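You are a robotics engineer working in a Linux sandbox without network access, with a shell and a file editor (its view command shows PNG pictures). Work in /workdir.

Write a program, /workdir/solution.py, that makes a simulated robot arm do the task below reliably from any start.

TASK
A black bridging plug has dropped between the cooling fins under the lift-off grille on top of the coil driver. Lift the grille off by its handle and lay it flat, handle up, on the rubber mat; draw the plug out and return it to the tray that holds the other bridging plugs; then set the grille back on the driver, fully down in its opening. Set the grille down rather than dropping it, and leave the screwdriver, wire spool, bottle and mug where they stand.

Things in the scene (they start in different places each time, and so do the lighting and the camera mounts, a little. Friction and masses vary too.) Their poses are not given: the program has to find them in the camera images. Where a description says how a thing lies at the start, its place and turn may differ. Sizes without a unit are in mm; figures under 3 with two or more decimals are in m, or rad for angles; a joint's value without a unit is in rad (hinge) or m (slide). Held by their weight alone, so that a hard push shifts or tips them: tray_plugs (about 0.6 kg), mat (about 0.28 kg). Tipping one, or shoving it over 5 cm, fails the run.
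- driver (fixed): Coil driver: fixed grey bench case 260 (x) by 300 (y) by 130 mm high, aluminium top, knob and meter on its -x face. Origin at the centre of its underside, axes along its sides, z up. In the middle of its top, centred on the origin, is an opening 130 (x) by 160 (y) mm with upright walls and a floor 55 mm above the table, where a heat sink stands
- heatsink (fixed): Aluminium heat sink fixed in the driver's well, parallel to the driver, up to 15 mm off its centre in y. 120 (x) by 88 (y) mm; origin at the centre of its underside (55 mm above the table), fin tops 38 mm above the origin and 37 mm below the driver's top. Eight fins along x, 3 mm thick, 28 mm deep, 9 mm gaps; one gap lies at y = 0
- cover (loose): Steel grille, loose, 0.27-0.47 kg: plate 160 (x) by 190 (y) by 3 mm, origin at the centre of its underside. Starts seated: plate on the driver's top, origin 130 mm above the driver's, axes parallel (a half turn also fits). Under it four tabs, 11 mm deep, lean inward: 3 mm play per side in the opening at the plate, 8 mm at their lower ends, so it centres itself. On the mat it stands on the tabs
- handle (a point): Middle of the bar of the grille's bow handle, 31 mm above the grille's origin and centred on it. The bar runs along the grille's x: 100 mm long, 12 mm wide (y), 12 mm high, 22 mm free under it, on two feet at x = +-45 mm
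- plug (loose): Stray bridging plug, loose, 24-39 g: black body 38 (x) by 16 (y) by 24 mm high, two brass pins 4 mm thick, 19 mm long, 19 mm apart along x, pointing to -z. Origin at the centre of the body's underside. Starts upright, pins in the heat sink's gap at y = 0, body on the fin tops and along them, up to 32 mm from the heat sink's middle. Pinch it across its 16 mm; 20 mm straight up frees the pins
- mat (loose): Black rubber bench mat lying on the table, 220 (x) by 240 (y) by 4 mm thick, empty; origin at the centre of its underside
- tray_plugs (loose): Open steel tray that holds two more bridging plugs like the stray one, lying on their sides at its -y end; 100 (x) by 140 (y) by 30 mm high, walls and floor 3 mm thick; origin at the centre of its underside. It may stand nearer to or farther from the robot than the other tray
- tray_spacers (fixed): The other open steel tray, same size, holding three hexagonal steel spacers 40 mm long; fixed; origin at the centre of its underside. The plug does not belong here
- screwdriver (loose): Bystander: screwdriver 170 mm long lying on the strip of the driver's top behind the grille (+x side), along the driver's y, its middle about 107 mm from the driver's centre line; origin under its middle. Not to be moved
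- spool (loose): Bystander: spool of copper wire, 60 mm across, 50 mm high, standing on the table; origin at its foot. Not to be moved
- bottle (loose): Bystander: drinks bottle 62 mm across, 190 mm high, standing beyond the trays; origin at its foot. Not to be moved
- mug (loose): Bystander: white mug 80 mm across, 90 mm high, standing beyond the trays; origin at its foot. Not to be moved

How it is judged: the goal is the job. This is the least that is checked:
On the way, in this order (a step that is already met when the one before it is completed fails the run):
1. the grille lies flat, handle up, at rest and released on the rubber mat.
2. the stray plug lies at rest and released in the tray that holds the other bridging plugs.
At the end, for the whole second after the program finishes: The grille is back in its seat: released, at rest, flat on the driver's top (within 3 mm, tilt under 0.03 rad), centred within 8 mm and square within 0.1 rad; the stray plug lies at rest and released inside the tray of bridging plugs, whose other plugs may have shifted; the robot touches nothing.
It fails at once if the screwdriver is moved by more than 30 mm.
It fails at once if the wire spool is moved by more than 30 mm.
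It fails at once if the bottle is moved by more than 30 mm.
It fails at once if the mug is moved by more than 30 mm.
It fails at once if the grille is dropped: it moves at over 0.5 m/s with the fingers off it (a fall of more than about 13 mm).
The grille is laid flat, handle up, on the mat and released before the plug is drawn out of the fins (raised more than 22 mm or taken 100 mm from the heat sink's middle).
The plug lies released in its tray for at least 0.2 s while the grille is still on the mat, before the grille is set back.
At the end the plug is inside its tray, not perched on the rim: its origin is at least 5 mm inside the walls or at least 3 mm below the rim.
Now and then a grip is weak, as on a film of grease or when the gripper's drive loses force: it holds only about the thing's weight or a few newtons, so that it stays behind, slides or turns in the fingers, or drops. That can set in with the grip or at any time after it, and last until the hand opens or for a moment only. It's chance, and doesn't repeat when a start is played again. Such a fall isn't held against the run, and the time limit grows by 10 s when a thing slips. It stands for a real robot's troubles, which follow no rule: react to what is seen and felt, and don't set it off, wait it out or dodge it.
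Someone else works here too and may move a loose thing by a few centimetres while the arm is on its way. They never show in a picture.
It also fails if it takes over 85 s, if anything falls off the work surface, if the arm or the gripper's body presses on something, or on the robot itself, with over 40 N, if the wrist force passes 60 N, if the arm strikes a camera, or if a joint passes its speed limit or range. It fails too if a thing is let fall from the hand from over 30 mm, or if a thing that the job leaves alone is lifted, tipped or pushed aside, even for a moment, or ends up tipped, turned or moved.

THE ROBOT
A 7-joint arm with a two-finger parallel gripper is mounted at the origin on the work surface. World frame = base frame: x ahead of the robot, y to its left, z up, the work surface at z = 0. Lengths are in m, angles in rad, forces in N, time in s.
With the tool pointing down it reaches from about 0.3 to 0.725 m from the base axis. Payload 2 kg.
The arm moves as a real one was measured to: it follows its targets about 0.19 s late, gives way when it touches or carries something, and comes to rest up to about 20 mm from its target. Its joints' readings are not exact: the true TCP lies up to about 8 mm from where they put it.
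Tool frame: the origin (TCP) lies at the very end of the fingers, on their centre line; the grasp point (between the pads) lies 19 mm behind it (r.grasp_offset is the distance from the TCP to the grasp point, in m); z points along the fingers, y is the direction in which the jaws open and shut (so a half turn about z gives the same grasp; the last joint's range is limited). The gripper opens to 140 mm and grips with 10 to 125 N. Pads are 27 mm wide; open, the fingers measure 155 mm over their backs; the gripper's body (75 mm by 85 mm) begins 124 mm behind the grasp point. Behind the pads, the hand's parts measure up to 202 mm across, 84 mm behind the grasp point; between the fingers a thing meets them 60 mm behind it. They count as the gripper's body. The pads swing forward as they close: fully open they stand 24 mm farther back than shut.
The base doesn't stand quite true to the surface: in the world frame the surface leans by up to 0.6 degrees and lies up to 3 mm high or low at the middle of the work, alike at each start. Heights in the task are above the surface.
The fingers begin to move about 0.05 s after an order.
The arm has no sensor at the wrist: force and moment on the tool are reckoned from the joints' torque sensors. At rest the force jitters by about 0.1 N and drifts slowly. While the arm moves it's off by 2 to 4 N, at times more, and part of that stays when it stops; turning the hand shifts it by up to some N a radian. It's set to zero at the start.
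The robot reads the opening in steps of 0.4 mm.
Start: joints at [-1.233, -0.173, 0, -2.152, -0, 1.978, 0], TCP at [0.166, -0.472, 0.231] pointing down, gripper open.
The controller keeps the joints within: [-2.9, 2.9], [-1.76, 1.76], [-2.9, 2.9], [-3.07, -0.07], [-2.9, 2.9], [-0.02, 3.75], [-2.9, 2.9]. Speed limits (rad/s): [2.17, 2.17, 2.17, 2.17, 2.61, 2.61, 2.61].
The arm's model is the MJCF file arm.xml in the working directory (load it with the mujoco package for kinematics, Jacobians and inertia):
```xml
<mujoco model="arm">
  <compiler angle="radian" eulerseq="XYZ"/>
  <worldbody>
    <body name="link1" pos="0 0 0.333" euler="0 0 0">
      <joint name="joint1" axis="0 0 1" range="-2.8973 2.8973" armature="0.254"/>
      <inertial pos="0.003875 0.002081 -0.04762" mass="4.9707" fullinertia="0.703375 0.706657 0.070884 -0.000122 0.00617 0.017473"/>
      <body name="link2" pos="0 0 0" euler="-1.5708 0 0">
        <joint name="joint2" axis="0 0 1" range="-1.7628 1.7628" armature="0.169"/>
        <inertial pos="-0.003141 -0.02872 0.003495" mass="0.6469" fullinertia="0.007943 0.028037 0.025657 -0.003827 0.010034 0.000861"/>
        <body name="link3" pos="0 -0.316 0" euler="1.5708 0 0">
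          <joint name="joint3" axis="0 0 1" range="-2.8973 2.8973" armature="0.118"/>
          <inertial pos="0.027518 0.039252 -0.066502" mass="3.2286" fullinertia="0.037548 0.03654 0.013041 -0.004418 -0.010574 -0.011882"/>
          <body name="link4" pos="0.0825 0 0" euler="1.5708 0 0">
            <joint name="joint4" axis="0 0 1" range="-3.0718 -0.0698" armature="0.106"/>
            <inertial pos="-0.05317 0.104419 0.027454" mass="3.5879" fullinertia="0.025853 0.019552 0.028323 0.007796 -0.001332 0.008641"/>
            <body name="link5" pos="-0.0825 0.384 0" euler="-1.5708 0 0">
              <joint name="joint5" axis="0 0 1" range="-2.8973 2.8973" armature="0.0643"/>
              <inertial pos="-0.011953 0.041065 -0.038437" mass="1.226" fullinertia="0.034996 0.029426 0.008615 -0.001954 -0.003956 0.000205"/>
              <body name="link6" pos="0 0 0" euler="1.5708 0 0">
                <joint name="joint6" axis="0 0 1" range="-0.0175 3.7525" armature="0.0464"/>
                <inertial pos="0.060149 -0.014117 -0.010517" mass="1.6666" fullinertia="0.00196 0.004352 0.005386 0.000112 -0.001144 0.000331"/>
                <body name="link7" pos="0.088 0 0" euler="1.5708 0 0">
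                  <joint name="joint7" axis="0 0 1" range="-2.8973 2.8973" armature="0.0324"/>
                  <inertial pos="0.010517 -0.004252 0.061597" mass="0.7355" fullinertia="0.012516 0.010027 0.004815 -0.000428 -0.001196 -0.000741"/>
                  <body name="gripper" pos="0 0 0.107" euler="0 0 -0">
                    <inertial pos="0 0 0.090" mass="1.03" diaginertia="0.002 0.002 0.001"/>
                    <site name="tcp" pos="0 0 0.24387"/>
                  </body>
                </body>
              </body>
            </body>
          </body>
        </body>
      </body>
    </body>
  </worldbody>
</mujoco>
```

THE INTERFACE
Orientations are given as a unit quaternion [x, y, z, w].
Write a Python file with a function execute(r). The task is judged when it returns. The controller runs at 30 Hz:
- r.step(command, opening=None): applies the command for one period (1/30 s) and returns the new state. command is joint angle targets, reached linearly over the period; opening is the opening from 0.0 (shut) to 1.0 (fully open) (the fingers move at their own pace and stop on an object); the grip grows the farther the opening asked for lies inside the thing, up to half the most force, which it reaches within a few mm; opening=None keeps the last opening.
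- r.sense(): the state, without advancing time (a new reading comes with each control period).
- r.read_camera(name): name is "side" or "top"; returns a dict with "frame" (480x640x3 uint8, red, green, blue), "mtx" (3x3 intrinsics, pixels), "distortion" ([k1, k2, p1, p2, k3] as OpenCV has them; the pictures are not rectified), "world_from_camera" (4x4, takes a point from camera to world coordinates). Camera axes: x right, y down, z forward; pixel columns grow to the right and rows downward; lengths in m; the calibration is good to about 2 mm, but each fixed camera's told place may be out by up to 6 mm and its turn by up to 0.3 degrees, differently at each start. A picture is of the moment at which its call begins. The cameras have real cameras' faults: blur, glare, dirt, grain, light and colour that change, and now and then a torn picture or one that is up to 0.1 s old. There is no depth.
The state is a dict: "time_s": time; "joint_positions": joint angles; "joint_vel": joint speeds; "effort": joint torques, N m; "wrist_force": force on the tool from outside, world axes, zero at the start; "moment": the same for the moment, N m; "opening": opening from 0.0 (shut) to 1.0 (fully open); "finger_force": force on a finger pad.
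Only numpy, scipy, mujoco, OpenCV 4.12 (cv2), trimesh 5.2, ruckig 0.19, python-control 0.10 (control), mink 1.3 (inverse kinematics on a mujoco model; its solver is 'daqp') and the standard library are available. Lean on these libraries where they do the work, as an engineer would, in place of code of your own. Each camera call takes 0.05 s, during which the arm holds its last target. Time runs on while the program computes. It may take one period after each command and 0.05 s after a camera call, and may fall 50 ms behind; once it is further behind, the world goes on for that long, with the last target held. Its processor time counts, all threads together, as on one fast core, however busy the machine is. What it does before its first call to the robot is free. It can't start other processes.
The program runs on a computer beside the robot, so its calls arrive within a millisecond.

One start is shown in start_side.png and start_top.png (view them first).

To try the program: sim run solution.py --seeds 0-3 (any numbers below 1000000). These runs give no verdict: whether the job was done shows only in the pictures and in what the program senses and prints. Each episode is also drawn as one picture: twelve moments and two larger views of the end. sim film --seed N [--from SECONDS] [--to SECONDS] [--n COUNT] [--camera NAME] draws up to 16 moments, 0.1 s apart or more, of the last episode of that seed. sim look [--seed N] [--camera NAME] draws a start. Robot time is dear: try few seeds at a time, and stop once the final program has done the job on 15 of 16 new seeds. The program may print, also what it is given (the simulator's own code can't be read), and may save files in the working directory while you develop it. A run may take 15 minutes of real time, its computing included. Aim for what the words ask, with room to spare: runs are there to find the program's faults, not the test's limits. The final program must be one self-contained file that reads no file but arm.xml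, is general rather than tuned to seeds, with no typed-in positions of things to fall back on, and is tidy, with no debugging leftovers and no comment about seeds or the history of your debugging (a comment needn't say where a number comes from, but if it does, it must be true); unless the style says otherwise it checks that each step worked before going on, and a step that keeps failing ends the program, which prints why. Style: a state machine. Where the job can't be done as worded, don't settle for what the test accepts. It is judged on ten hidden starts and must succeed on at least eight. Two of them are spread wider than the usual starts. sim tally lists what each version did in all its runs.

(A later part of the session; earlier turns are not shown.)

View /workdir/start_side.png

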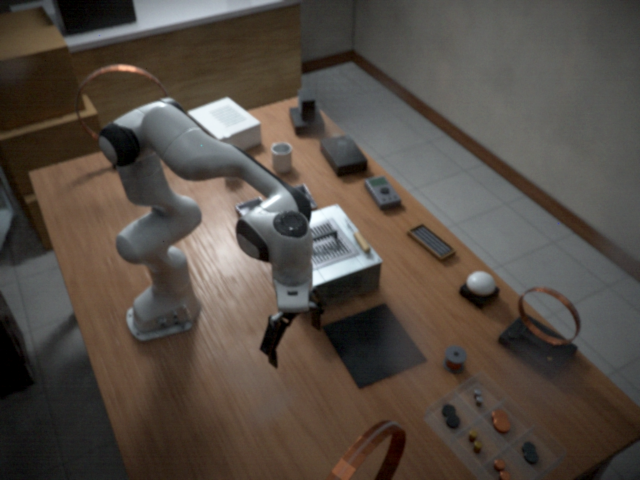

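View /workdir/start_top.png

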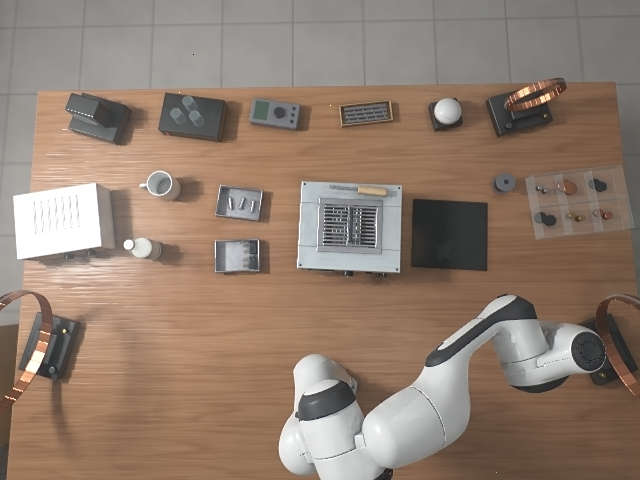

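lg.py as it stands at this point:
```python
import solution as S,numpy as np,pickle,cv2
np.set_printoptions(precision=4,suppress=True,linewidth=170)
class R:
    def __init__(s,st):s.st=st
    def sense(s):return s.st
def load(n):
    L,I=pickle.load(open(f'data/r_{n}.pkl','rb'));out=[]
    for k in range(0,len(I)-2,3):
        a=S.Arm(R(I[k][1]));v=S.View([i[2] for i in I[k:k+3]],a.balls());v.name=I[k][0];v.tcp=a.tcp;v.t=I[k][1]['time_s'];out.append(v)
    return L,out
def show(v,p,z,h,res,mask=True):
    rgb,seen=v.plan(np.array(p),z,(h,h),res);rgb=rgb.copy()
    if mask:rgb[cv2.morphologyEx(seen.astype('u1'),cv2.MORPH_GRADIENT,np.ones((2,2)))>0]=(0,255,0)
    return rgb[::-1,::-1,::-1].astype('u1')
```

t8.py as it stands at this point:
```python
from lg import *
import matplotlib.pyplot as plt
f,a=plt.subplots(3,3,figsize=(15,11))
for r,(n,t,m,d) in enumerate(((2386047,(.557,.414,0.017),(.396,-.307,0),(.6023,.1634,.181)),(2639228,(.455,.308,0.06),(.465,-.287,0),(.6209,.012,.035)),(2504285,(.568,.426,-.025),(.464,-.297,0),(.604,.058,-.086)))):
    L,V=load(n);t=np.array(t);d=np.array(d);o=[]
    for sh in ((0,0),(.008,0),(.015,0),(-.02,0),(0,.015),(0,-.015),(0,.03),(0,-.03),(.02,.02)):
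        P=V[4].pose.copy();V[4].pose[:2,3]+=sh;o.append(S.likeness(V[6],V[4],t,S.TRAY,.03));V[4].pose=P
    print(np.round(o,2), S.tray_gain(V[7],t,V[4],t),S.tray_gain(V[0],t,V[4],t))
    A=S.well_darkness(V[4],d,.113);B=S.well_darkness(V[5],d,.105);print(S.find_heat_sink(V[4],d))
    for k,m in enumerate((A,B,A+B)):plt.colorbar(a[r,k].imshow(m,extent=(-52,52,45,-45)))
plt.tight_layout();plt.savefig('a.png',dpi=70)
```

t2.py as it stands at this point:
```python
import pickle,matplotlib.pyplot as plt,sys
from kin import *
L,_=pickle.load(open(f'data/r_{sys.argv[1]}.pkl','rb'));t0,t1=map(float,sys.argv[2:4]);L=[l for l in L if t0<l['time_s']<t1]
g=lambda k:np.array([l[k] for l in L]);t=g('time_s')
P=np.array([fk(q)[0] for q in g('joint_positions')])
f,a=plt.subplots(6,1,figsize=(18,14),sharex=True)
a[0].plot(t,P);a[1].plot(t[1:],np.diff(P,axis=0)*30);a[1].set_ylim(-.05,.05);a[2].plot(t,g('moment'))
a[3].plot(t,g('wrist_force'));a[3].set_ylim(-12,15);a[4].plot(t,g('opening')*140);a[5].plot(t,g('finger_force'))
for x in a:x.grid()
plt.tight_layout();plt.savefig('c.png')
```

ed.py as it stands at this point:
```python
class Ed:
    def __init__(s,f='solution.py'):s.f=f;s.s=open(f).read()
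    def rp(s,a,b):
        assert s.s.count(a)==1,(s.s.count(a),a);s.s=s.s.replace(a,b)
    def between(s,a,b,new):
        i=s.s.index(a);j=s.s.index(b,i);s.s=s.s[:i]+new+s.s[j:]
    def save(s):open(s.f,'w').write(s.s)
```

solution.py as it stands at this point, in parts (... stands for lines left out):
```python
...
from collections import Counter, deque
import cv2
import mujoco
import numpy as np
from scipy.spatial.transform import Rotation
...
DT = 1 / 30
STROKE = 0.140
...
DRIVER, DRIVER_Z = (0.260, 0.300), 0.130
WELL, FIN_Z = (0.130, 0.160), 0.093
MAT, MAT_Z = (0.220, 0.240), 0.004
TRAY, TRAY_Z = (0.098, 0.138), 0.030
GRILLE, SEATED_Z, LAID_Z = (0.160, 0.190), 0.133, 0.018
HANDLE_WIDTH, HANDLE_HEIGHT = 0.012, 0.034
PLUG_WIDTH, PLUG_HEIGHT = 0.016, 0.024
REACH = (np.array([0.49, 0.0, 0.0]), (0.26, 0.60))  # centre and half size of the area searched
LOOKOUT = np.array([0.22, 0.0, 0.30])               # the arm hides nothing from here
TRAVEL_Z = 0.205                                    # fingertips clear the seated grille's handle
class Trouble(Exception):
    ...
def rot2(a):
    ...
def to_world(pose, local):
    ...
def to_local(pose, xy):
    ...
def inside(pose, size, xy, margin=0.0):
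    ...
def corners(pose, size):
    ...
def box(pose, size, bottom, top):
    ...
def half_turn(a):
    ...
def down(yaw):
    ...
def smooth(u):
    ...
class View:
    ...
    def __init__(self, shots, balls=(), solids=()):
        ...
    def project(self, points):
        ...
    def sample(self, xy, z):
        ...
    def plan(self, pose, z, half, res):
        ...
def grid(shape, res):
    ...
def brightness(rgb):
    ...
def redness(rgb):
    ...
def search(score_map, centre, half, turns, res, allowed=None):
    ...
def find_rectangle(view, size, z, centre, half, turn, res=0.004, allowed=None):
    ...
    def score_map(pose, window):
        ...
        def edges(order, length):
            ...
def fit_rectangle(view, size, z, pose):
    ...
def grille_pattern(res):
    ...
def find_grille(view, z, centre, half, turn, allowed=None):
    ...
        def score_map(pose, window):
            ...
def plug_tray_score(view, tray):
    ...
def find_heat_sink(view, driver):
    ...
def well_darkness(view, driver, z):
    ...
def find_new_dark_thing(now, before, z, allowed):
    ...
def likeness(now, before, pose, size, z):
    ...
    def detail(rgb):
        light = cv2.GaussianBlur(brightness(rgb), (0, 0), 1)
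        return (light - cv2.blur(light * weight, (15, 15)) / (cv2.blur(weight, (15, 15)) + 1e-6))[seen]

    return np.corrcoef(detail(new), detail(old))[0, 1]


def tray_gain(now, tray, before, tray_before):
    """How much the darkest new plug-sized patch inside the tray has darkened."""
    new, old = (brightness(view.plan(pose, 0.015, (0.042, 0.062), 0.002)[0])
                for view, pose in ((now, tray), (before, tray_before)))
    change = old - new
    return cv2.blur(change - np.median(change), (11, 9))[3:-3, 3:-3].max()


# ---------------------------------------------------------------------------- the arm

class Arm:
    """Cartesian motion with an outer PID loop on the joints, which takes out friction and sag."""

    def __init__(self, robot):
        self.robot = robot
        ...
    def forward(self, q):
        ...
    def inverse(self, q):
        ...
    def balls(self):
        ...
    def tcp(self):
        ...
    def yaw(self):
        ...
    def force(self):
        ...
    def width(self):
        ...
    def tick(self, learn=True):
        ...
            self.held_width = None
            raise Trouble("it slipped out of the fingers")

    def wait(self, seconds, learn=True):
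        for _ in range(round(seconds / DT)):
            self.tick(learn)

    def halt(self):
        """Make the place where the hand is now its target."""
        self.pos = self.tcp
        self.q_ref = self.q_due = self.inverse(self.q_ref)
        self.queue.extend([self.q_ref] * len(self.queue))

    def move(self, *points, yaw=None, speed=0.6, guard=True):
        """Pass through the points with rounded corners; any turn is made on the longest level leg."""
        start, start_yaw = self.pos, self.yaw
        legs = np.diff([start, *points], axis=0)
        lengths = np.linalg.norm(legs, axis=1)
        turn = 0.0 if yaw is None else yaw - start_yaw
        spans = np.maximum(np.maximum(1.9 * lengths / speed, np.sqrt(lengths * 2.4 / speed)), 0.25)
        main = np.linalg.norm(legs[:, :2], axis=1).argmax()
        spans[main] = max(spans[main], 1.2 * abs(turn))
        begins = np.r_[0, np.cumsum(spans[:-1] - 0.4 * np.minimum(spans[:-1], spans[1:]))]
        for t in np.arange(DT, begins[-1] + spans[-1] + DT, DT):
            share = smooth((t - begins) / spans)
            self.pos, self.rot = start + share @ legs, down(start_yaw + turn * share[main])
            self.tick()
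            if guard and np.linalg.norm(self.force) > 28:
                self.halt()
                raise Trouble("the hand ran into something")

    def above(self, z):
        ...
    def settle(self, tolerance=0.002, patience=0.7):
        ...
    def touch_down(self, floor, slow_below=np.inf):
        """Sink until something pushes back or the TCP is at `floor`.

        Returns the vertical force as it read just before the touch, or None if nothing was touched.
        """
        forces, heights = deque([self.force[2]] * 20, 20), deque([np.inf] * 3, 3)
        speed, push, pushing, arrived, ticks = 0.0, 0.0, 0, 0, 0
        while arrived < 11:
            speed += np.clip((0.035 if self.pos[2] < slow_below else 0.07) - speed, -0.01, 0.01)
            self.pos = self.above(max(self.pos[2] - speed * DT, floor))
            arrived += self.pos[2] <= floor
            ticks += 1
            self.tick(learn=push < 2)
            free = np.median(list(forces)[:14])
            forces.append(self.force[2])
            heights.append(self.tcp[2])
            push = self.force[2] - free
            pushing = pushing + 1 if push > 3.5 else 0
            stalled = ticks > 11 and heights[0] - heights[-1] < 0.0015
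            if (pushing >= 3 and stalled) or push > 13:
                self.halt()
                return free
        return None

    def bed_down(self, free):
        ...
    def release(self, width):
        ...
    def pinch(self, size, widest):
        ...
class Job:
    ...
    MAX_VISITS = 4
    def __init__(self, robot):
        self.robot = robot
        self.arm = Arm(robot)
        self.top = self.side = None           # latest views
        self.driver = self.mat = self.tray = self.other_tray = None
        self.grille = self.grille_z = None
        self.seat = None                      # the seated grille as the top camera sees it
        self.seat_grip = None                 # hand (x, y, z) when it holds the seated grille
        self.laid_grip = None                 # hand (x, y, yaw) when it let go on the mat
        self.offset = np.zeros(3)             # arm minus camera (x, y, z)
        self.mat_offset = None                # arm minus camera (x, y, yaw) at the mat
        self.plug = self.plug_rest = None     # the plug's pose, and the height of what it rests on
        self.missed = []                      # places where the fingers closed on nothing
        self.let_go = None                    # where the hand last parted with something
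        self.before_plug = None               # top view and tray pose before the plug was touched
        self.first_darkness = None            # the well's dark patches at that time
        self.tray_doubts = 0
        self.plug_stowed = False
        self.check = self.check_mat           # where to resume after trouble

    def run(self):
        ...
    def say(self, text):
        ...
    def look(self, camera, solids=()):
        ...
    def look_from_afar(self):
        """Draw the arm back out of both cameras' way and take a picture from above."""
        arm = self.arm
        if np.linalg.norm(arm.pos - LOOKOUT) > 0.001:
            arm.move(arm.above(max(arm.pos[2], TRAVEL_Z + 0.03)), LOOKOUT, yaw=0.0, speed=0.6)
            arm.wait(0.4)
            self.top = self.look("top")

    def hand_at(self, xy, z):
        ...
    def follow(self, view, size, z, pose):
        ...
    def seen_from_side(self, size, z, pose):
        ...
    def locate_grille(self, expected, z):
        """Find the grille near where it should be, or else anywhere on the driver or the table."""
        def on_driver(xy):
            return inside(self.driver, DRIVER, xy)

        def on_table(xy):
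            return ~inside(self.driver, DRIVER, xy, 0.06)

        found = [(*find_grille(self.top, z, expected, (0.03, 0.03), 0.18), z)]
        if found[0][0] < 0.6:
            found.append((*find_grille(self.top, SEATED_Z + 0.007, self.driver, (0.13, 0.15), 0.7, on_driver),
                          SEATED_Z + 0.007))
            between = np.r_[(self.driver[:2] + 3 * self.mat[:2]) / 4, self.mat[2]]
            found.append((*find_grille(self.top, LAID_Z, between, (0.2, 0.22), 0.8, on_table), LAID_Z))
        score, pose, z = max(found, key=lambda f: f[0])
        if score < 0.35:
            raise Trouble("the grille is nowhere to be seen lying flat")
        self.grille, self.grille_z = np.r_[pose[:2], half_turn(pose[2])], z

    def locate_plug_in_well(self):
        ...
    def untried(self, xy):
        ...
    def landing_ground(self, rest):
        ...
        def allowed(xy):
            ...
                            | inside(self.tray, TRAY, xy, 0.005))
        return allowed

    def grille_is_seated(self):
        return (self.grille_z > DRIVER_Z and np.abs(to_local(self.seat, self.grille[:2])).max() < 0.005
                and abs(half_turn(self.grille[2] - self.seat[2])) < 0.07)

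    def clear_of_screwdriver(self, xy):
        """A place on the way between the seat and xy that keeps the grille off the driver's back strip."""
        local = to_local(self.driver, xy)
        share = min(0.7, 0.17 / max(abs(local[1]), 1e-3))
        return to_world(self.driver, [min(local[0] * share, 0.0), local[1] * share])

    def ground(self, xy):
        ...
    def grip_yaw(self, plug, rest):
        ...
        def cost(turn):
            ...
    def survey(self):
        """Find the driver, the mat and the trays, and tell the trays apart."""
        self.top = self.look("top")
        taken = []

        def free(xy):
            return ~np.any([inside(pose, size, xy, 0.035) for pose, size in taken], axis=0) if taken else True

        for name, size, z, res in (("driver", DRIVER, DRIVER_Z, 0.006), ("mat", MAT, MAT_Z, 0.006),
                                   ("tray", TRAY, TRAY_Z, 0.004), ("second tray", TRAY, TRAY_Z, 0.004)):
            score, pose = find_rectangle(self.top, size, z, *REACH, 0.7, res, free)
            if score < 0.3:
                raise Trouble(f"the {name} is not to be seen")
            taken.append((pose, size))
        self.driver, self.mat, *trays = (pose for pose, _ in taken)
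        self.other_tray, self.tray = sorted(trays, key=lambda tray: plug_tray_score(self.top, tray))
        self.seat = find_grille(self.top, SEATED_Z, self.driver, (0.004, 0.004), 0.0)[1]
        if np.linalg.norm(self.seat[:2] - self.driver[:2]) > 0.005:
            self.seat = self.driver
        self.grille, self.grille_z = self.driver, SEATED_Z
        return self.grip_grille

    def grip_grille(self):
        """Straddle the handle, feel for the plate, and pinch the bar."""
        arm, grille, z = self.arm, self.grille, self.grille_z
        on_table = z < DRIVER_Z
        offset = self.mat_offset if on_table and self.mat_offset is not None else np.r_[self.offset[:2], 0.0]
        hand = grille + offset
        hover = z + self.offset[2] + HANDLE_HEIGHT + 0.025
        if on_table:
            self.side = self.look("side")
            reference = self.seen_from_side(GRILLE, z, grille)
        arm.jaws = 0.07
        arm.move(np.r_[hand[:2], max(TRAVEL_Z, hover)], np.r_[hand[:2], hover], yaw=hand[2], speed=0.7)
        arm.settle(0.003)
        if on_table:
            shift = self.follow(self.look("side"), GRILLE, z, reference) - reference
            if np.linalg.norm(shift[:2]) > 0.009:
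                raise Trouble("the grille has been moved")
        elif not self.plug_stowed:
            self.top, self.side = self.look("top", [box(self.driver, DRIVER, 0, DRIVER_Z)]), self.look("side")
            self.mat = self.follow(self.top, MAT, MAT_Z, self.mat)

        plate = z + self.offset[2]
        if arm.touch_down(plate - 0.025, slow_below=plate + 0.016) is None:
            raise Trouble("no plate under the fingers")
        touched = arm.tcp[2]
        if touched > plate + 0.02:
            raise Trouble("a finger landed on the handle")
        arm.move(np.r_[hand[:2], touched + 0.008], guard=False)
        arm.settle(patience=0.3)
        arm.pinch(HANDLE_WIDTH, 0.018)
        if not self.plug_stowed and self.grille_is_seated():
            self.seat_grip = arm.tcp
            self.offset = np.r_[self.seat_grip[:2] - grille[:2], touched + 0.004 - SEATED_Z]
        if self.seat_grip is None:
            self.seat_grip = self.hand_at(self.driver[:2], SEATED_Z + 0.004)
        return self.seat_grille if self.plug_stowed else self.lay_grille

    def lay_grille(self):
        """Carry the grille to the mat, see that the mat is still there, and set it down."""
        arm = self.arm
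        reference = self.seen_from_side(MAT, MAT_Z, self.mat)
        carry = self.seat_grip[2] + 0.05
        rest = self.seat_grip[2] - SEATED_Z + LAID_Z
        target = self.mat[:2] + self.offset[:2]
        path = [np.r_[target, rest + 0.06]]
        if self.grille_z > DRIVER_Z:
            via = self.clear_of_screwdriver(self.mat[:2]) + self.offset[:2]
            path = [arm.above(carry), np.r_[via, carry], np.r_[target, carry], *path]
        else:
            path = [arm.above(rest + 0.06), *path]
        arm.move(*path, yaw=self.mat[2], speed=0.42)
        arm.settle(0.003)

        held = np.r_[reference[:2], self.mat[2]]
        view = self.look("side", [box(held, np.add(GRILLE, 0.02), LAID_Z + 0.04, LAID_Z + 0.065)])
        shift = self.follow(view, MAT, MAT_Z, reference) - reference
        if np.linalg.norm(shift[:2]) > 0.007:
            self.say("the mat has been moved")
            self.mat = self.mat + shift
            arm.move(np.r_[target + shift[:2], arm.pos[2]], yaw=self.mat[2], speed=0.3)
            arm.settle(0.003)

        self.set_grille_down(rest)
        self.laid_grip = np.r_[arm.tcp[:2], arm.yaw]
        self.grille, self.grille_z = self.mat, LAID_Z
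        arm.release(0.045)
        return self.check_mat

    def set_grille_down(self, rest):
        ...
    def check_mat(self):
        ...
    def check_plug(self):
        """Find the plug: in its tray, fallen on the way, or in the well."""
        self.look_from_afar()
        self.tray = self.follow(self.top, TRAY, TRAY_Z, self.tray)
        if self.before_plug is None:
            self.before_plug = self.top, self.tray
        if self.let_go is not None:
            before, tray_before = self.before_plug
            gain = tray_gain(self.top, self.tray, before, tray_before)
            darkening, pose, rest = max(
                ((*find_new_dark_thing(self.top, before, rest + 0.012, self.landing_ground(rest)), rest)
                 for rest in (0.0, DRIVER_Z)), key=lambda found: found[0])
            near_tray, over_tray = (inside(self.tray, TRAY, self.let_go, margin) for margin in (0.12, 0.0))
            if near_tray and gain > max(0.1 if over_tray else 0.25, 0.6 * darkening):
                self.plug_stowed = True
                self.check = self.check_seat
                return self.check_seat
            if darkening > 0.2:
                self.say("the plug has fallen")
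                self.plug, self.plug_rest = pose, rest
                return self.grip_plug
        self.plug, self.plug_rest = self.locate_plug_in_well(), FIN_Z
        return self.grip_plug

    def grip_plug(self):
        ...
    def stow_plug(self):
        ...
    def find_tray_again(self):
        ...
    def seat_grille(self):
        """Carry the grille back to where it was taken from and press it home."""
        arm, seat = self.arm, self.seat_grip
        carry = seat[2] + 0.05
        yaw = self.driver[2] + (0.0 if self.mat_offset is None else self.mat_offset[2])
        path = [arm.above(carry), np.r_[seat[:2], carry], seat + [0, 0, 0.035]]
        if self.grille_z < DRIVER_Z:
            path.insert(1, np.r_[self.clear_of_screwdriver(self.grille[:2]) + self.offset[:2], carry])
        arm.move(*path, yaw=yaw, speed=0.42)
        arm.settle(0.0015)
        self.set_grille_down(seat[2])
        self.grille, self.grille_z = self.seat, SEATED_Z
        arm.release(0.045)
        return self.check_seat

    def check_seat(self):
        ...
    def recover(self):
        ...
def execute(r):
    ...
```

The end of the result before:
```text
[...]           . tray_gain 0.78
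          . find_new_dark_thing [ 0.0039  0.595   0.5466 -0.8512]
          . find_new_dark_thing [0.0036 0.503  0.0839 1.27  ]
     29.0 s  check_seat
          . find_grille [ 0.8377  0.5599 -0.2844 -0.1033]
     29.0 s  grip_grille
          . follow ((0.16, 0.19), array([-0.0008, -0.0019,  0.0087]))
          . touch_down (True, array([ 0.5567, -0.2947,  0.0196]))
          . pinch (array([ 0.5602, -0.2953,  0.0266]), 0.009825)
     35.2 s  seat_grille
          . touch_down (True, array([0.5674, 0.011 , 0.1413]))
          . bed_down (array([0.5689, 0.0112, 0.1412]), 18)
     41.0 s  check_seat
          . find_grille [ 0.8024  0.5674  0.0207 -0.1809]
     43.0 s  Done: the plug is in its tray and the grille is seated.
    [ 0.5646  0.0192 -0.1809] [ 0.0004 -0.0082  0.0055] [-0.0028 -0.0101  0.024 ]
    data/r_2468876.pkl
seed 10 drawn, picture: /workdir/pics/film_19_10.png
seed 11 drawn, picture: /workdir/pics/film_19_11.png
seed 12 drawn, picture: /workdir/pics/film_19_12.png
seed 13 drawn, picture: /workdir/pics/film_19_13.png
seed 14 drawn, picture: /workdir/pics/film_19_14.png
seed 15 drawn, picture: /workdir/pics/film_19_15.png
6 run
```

```bash
cd /workdir; cat > t8.py <<'E'
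from lg import *
L,V=load(2464025);T=[v for v in V if v.name=='top'];t=(.53,.431,0)
r1=np.hstack([show(T[k],t,.03,.1,.0004,0) for k in (0,2,4,5)])
L,V=load(2745199);T=[v for v in V if v.name=='top'];d=(.6512,.0634,-.0975)
r2=np.hstack([show(T[k],d,.133,.16,.00064,0) for k in (0,2,5,6)])
cv2.imwrite('a.png',np.vstack([r1,r2]))
d=np.array(d)
for k in (0,2,4,5,6):print(S.fit_rectangle(T[k],S.DRIVER,.13,d),S.find_grille(T[k],.133,d,(.03,.03),.1),S.find_grille(T[k],.133,d,(.004,.004),0))
E
python t8.py; python t2.py 2763268 29 43
```

View /workdir/a.png

View /workdir/c.png

```text
[ 0.6512  0.0633 -0.097 ] (np.float32(0.7726543), array([ 0.652 ,  0.0613, -0.0975])) (np.float32(0.7726543), array([ 0.652 ,  0.0613, -0.0975]))
[ 0.6511  0.0633 -0.0967] (np.float32(0.39554173), array([ 0.642 ,  0.0618, -0.0855])) (np.float32(0.395586), array([ 0.642 ,  0.0617, -0.0855]))
[ 0.6512  0.0634 -0.0968] (np.float32(0.3911756), array([ 0.6472,  0.064 , -0.1815])) (np.float32(0.39072737), array([ 0.6424,  0.0663, -0.0975]))
[ 0.6512  0.0634 -0.0968] (np.float32(0.7827065), array([ 0.6531,  0.0672, -0.0975])) (np.float32(0.7827065), array([ 0.6531,  0.0672, -0.0975]))
[ 0.6511  0.0633 -0.0962] (np.float32(0.7823976), array([ 0.6524,  0.0658, -0.0855])) (np.float32(0.7823976), array([ 0.6524,  0.0658, -0.0855]))
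```

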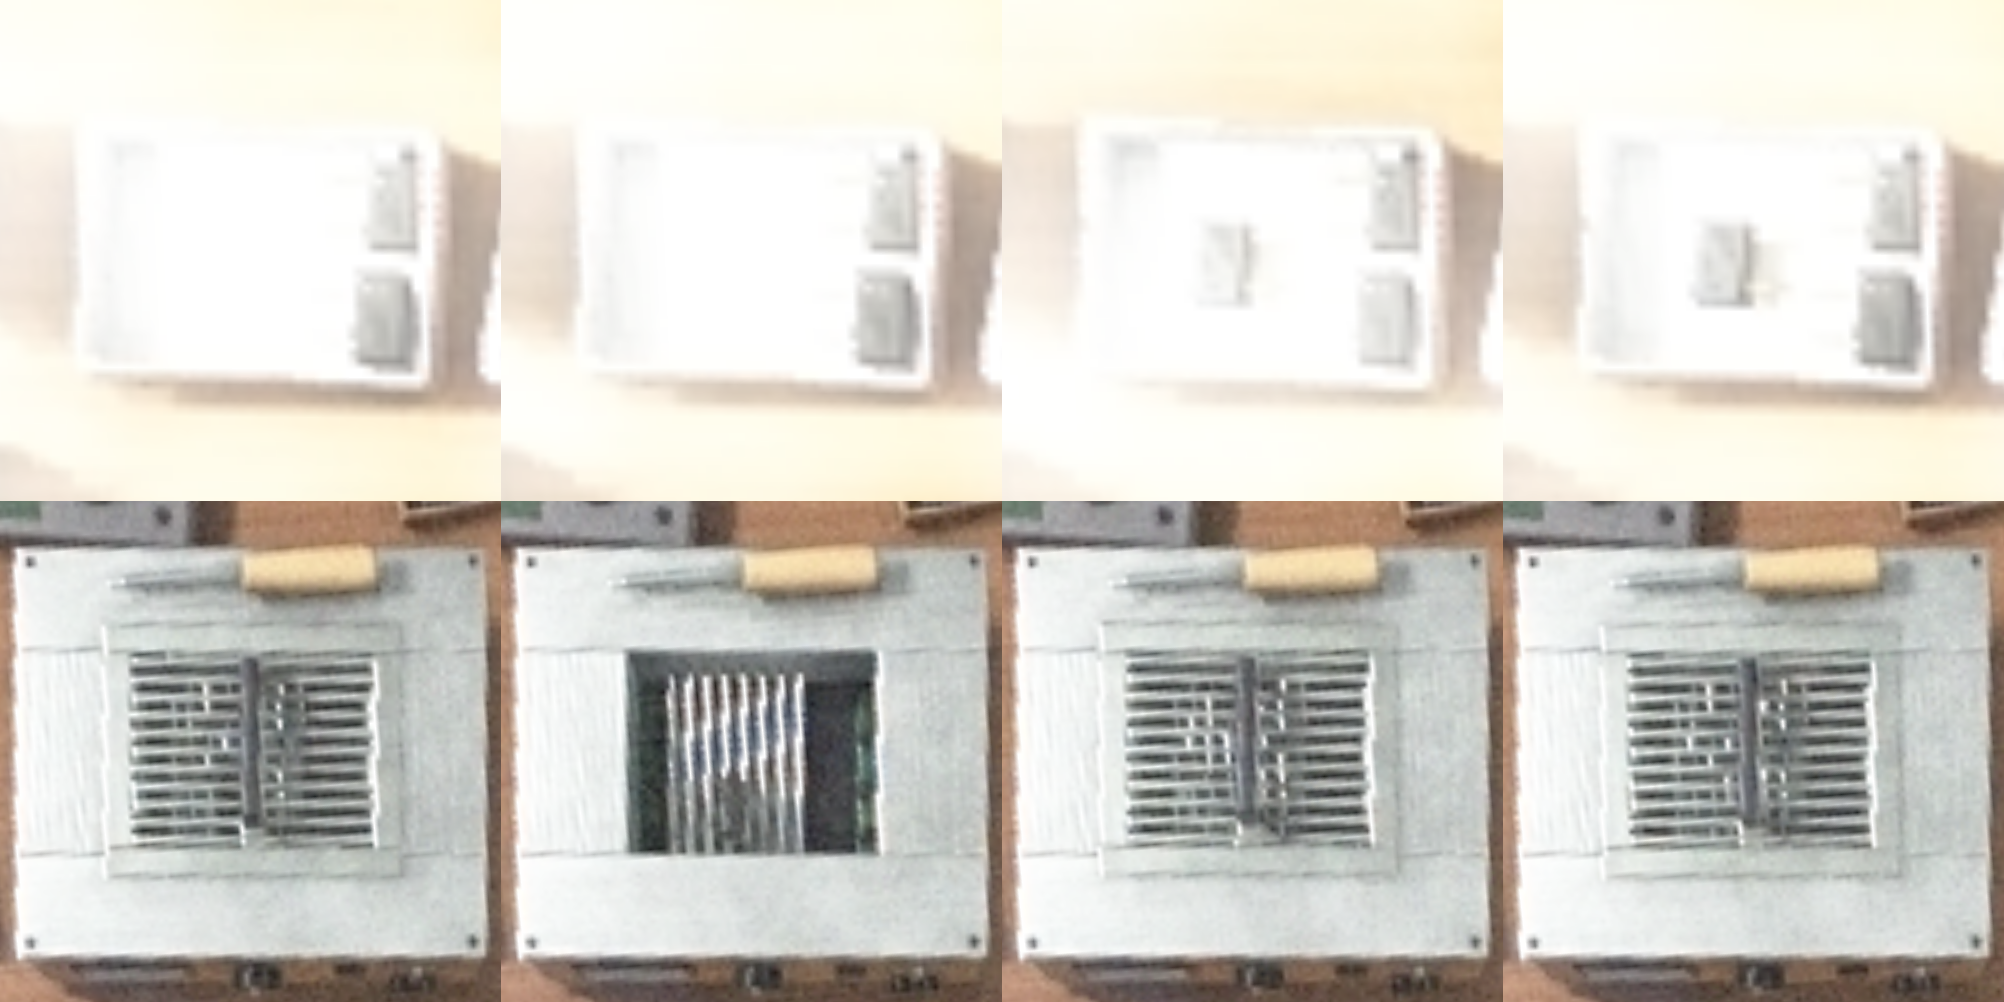

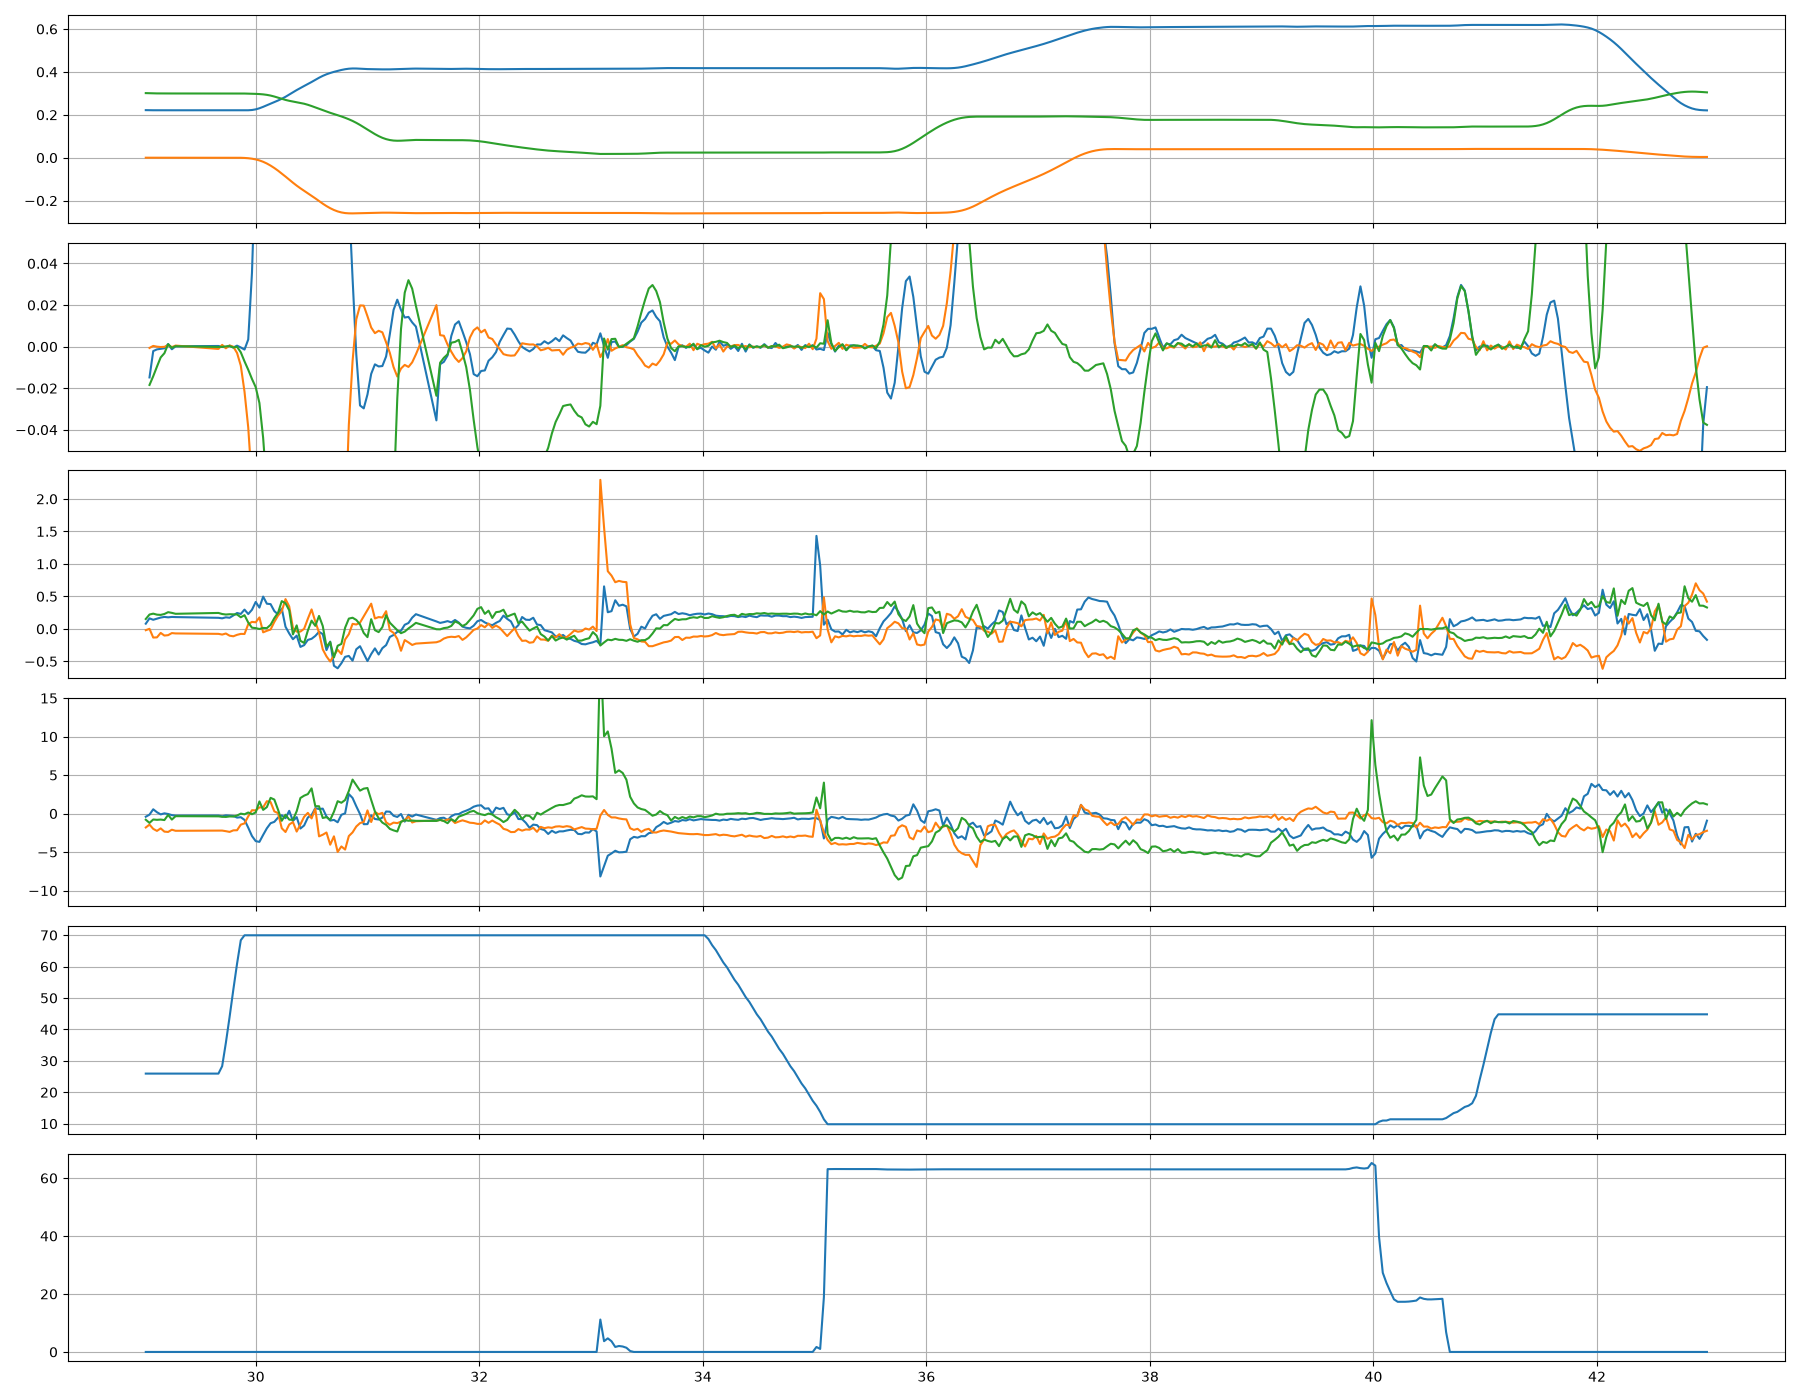

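```bash
cd /workdir; python - <<'E'
from ed import Ed
e=Ed()
e.between("def tray_gain","# ------",'''def tray_gain(now, tray, before, tray_before):
    """The darkening of the tray's darkest new patch, as a share of how dark the other plugs look."""
    new, old = (brightness(view.plan(pose, 0.015, (0.042, 0.062), 0.002)[0])
                for view, pose in ((now, tray), (before, tray_before)))
    change = cv2.blur(old - new - np.median(old - new), (11, 9))[3:-3, 3:-3].max()
    contrast = np.percentile(new, 75) - cv2.blur(new, (7, 11))[:, :14].min()
    return change / np.clip(contrast, 0.1, 0.9)


''')
e.rp("if near_tray and gain > max(0.1 if over_tray else 0.25, 0.6 * darkening):","if (near_tray and gain > 0.45) or (over_tray and gain > 0.12 and darkening < 0.2):")
e.rp("        self.seat = None                      # the seated grille as the top camera sees it\n","")
e.between("        self.seat = find_grille","        self.grille, self.grille_z = self.driver","")
e.rp("self.grille, self.grille_z = self.seat, SEATED_Z","self.felt_seated = arm.tcp[2] < seat[2] + 0.002\n        self.grille, self.grille_z = self.driver, SEATED_Z")
e.between("        return (self.grille_z > DRIVER_Z and","    def clear_of",'''        """Within the tabs' play of the middle, allowing for the camera only if it was felt to go fully down."""
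        limit = 0.0068 if self.felt_seated else 0.0045
        return (self.grille_z > DRIVER_Z and np.abs(to_local(self.driver, self.grille[:2])).max() < limit
                and abs(half_turn(self.grille[2] - self.driver[2])) < 0.07)

''')
e.rp("        self.laid_grip = None                 #","        self.grip_slide = 0.0                 # how far along the bar from that the present grip is\n        self.felt_seated = False\n        self.laid_grip = None                 #")
e.rp("        arm.pinch(HANDLE_WIDTH, 0.018)\n","        arm.pinch(HANDLE_WIDTH, 0.018)\n        self.grip_slide, self.felt_seated = to_local(hand, arm.tcp[:2])[0], False\n")
e.rp("arm, seat = self.arm, self.seat_grip\n","arm = self.arm\n        seat = self.seat_grip + np.r_[rot2(self.driver[2]) @ [self.grip_slide, 0.0], 0.0]\n")
e.rp("if score < 0.35:","if score < 0.42:")
e.rp('''    def halt(self):
        """Make the place where the hand is now its target."""
        self.pos = self.tcp
''','''    def halt(self, height_only=False):
        """Make the place where the hand is now its target."""
        self.pos = self.above(self.tcp[2]) if height_only else self.tcp
''')
e.rp("                self.halt()\n                return free","                self.halt(height_only=True)\n                return free")
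e.save()
E
cat > t8.py <<'E'
from lg import *
import glob
g=S.find_rectangle
for f in sorted(glob.glob('data/r_*.pkl')):
    n=f[7:-4]
    if n in('2571146','2498348'):continue
    L,I=pickle.load(open(f,'rb'));sc=[]
    class RR:
        i=0
        def sense(s):return I[0][1]
        def read_camera(s,c):s.i+=1;return I[s.i-1][2]
    def w(*a):r=g(*a);sc.append(r[0]);return r
    S.find_rectangle=w;j=S.Job(RR());j.survey();S.find_rectangle=g
    L,V=load(n);T=[v for v in V if v.name=='top']
    t0=j.follow(T[2],S.TRAY,.03,j.tray);t1=j.follow(T[4],S.TRAY,.03,t0)
    print(n,np.array(sc),np.array([S.plug_tray_score(j.top,j.tray),S.plug_tray_score(j.top,j.other_tray),S.tray_gain(T[4],t1,T[2],t0),S.tray_gain(T[0],j.tray,T[2],t0)]))
E
python t8.py
```

```text
2386047 [0.7252 0.7606 0.7025 0.6601] [ 0.9591 -0.2025  1.2677  0.0764]
2464025 [0.5764 0.542  0.4853 0.3403] [ 0.1788 -0.0018  0.4674  0.0992]
2468876 [0.7361 0.727  0.6804 0.631 ] [ 1.0909 -0.1788  0.8692  0.0555]
2504285 [0.7047 0.7476 0.6134 0.5681] [ 0.3892 -0.2045  0.8142  0.069 ]
2580170 [0.7603 0.7408 0.7054 0.6823] [ 1.2621 -0.1223  1.0978  0.0956]
2639228 [0.7327 0.7411 0.6754 0.6463] [ 0.8865 -0.3184  1.0447  0.0374]
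2706648 [0.7447 0.6959 0.6547 0.633 ] [ 0.9314 -0.2067  0.9374  0.095 ]
2745199 [0.7267 0.7045 0.6121 0.6112] [ 0.9208 -0.3304  0.8465  0.049 ]
2763268 [0.7625 0.7571 0.7311 0.6883] [ 1.0151 -0.3496  1.0228  0.0072]
```

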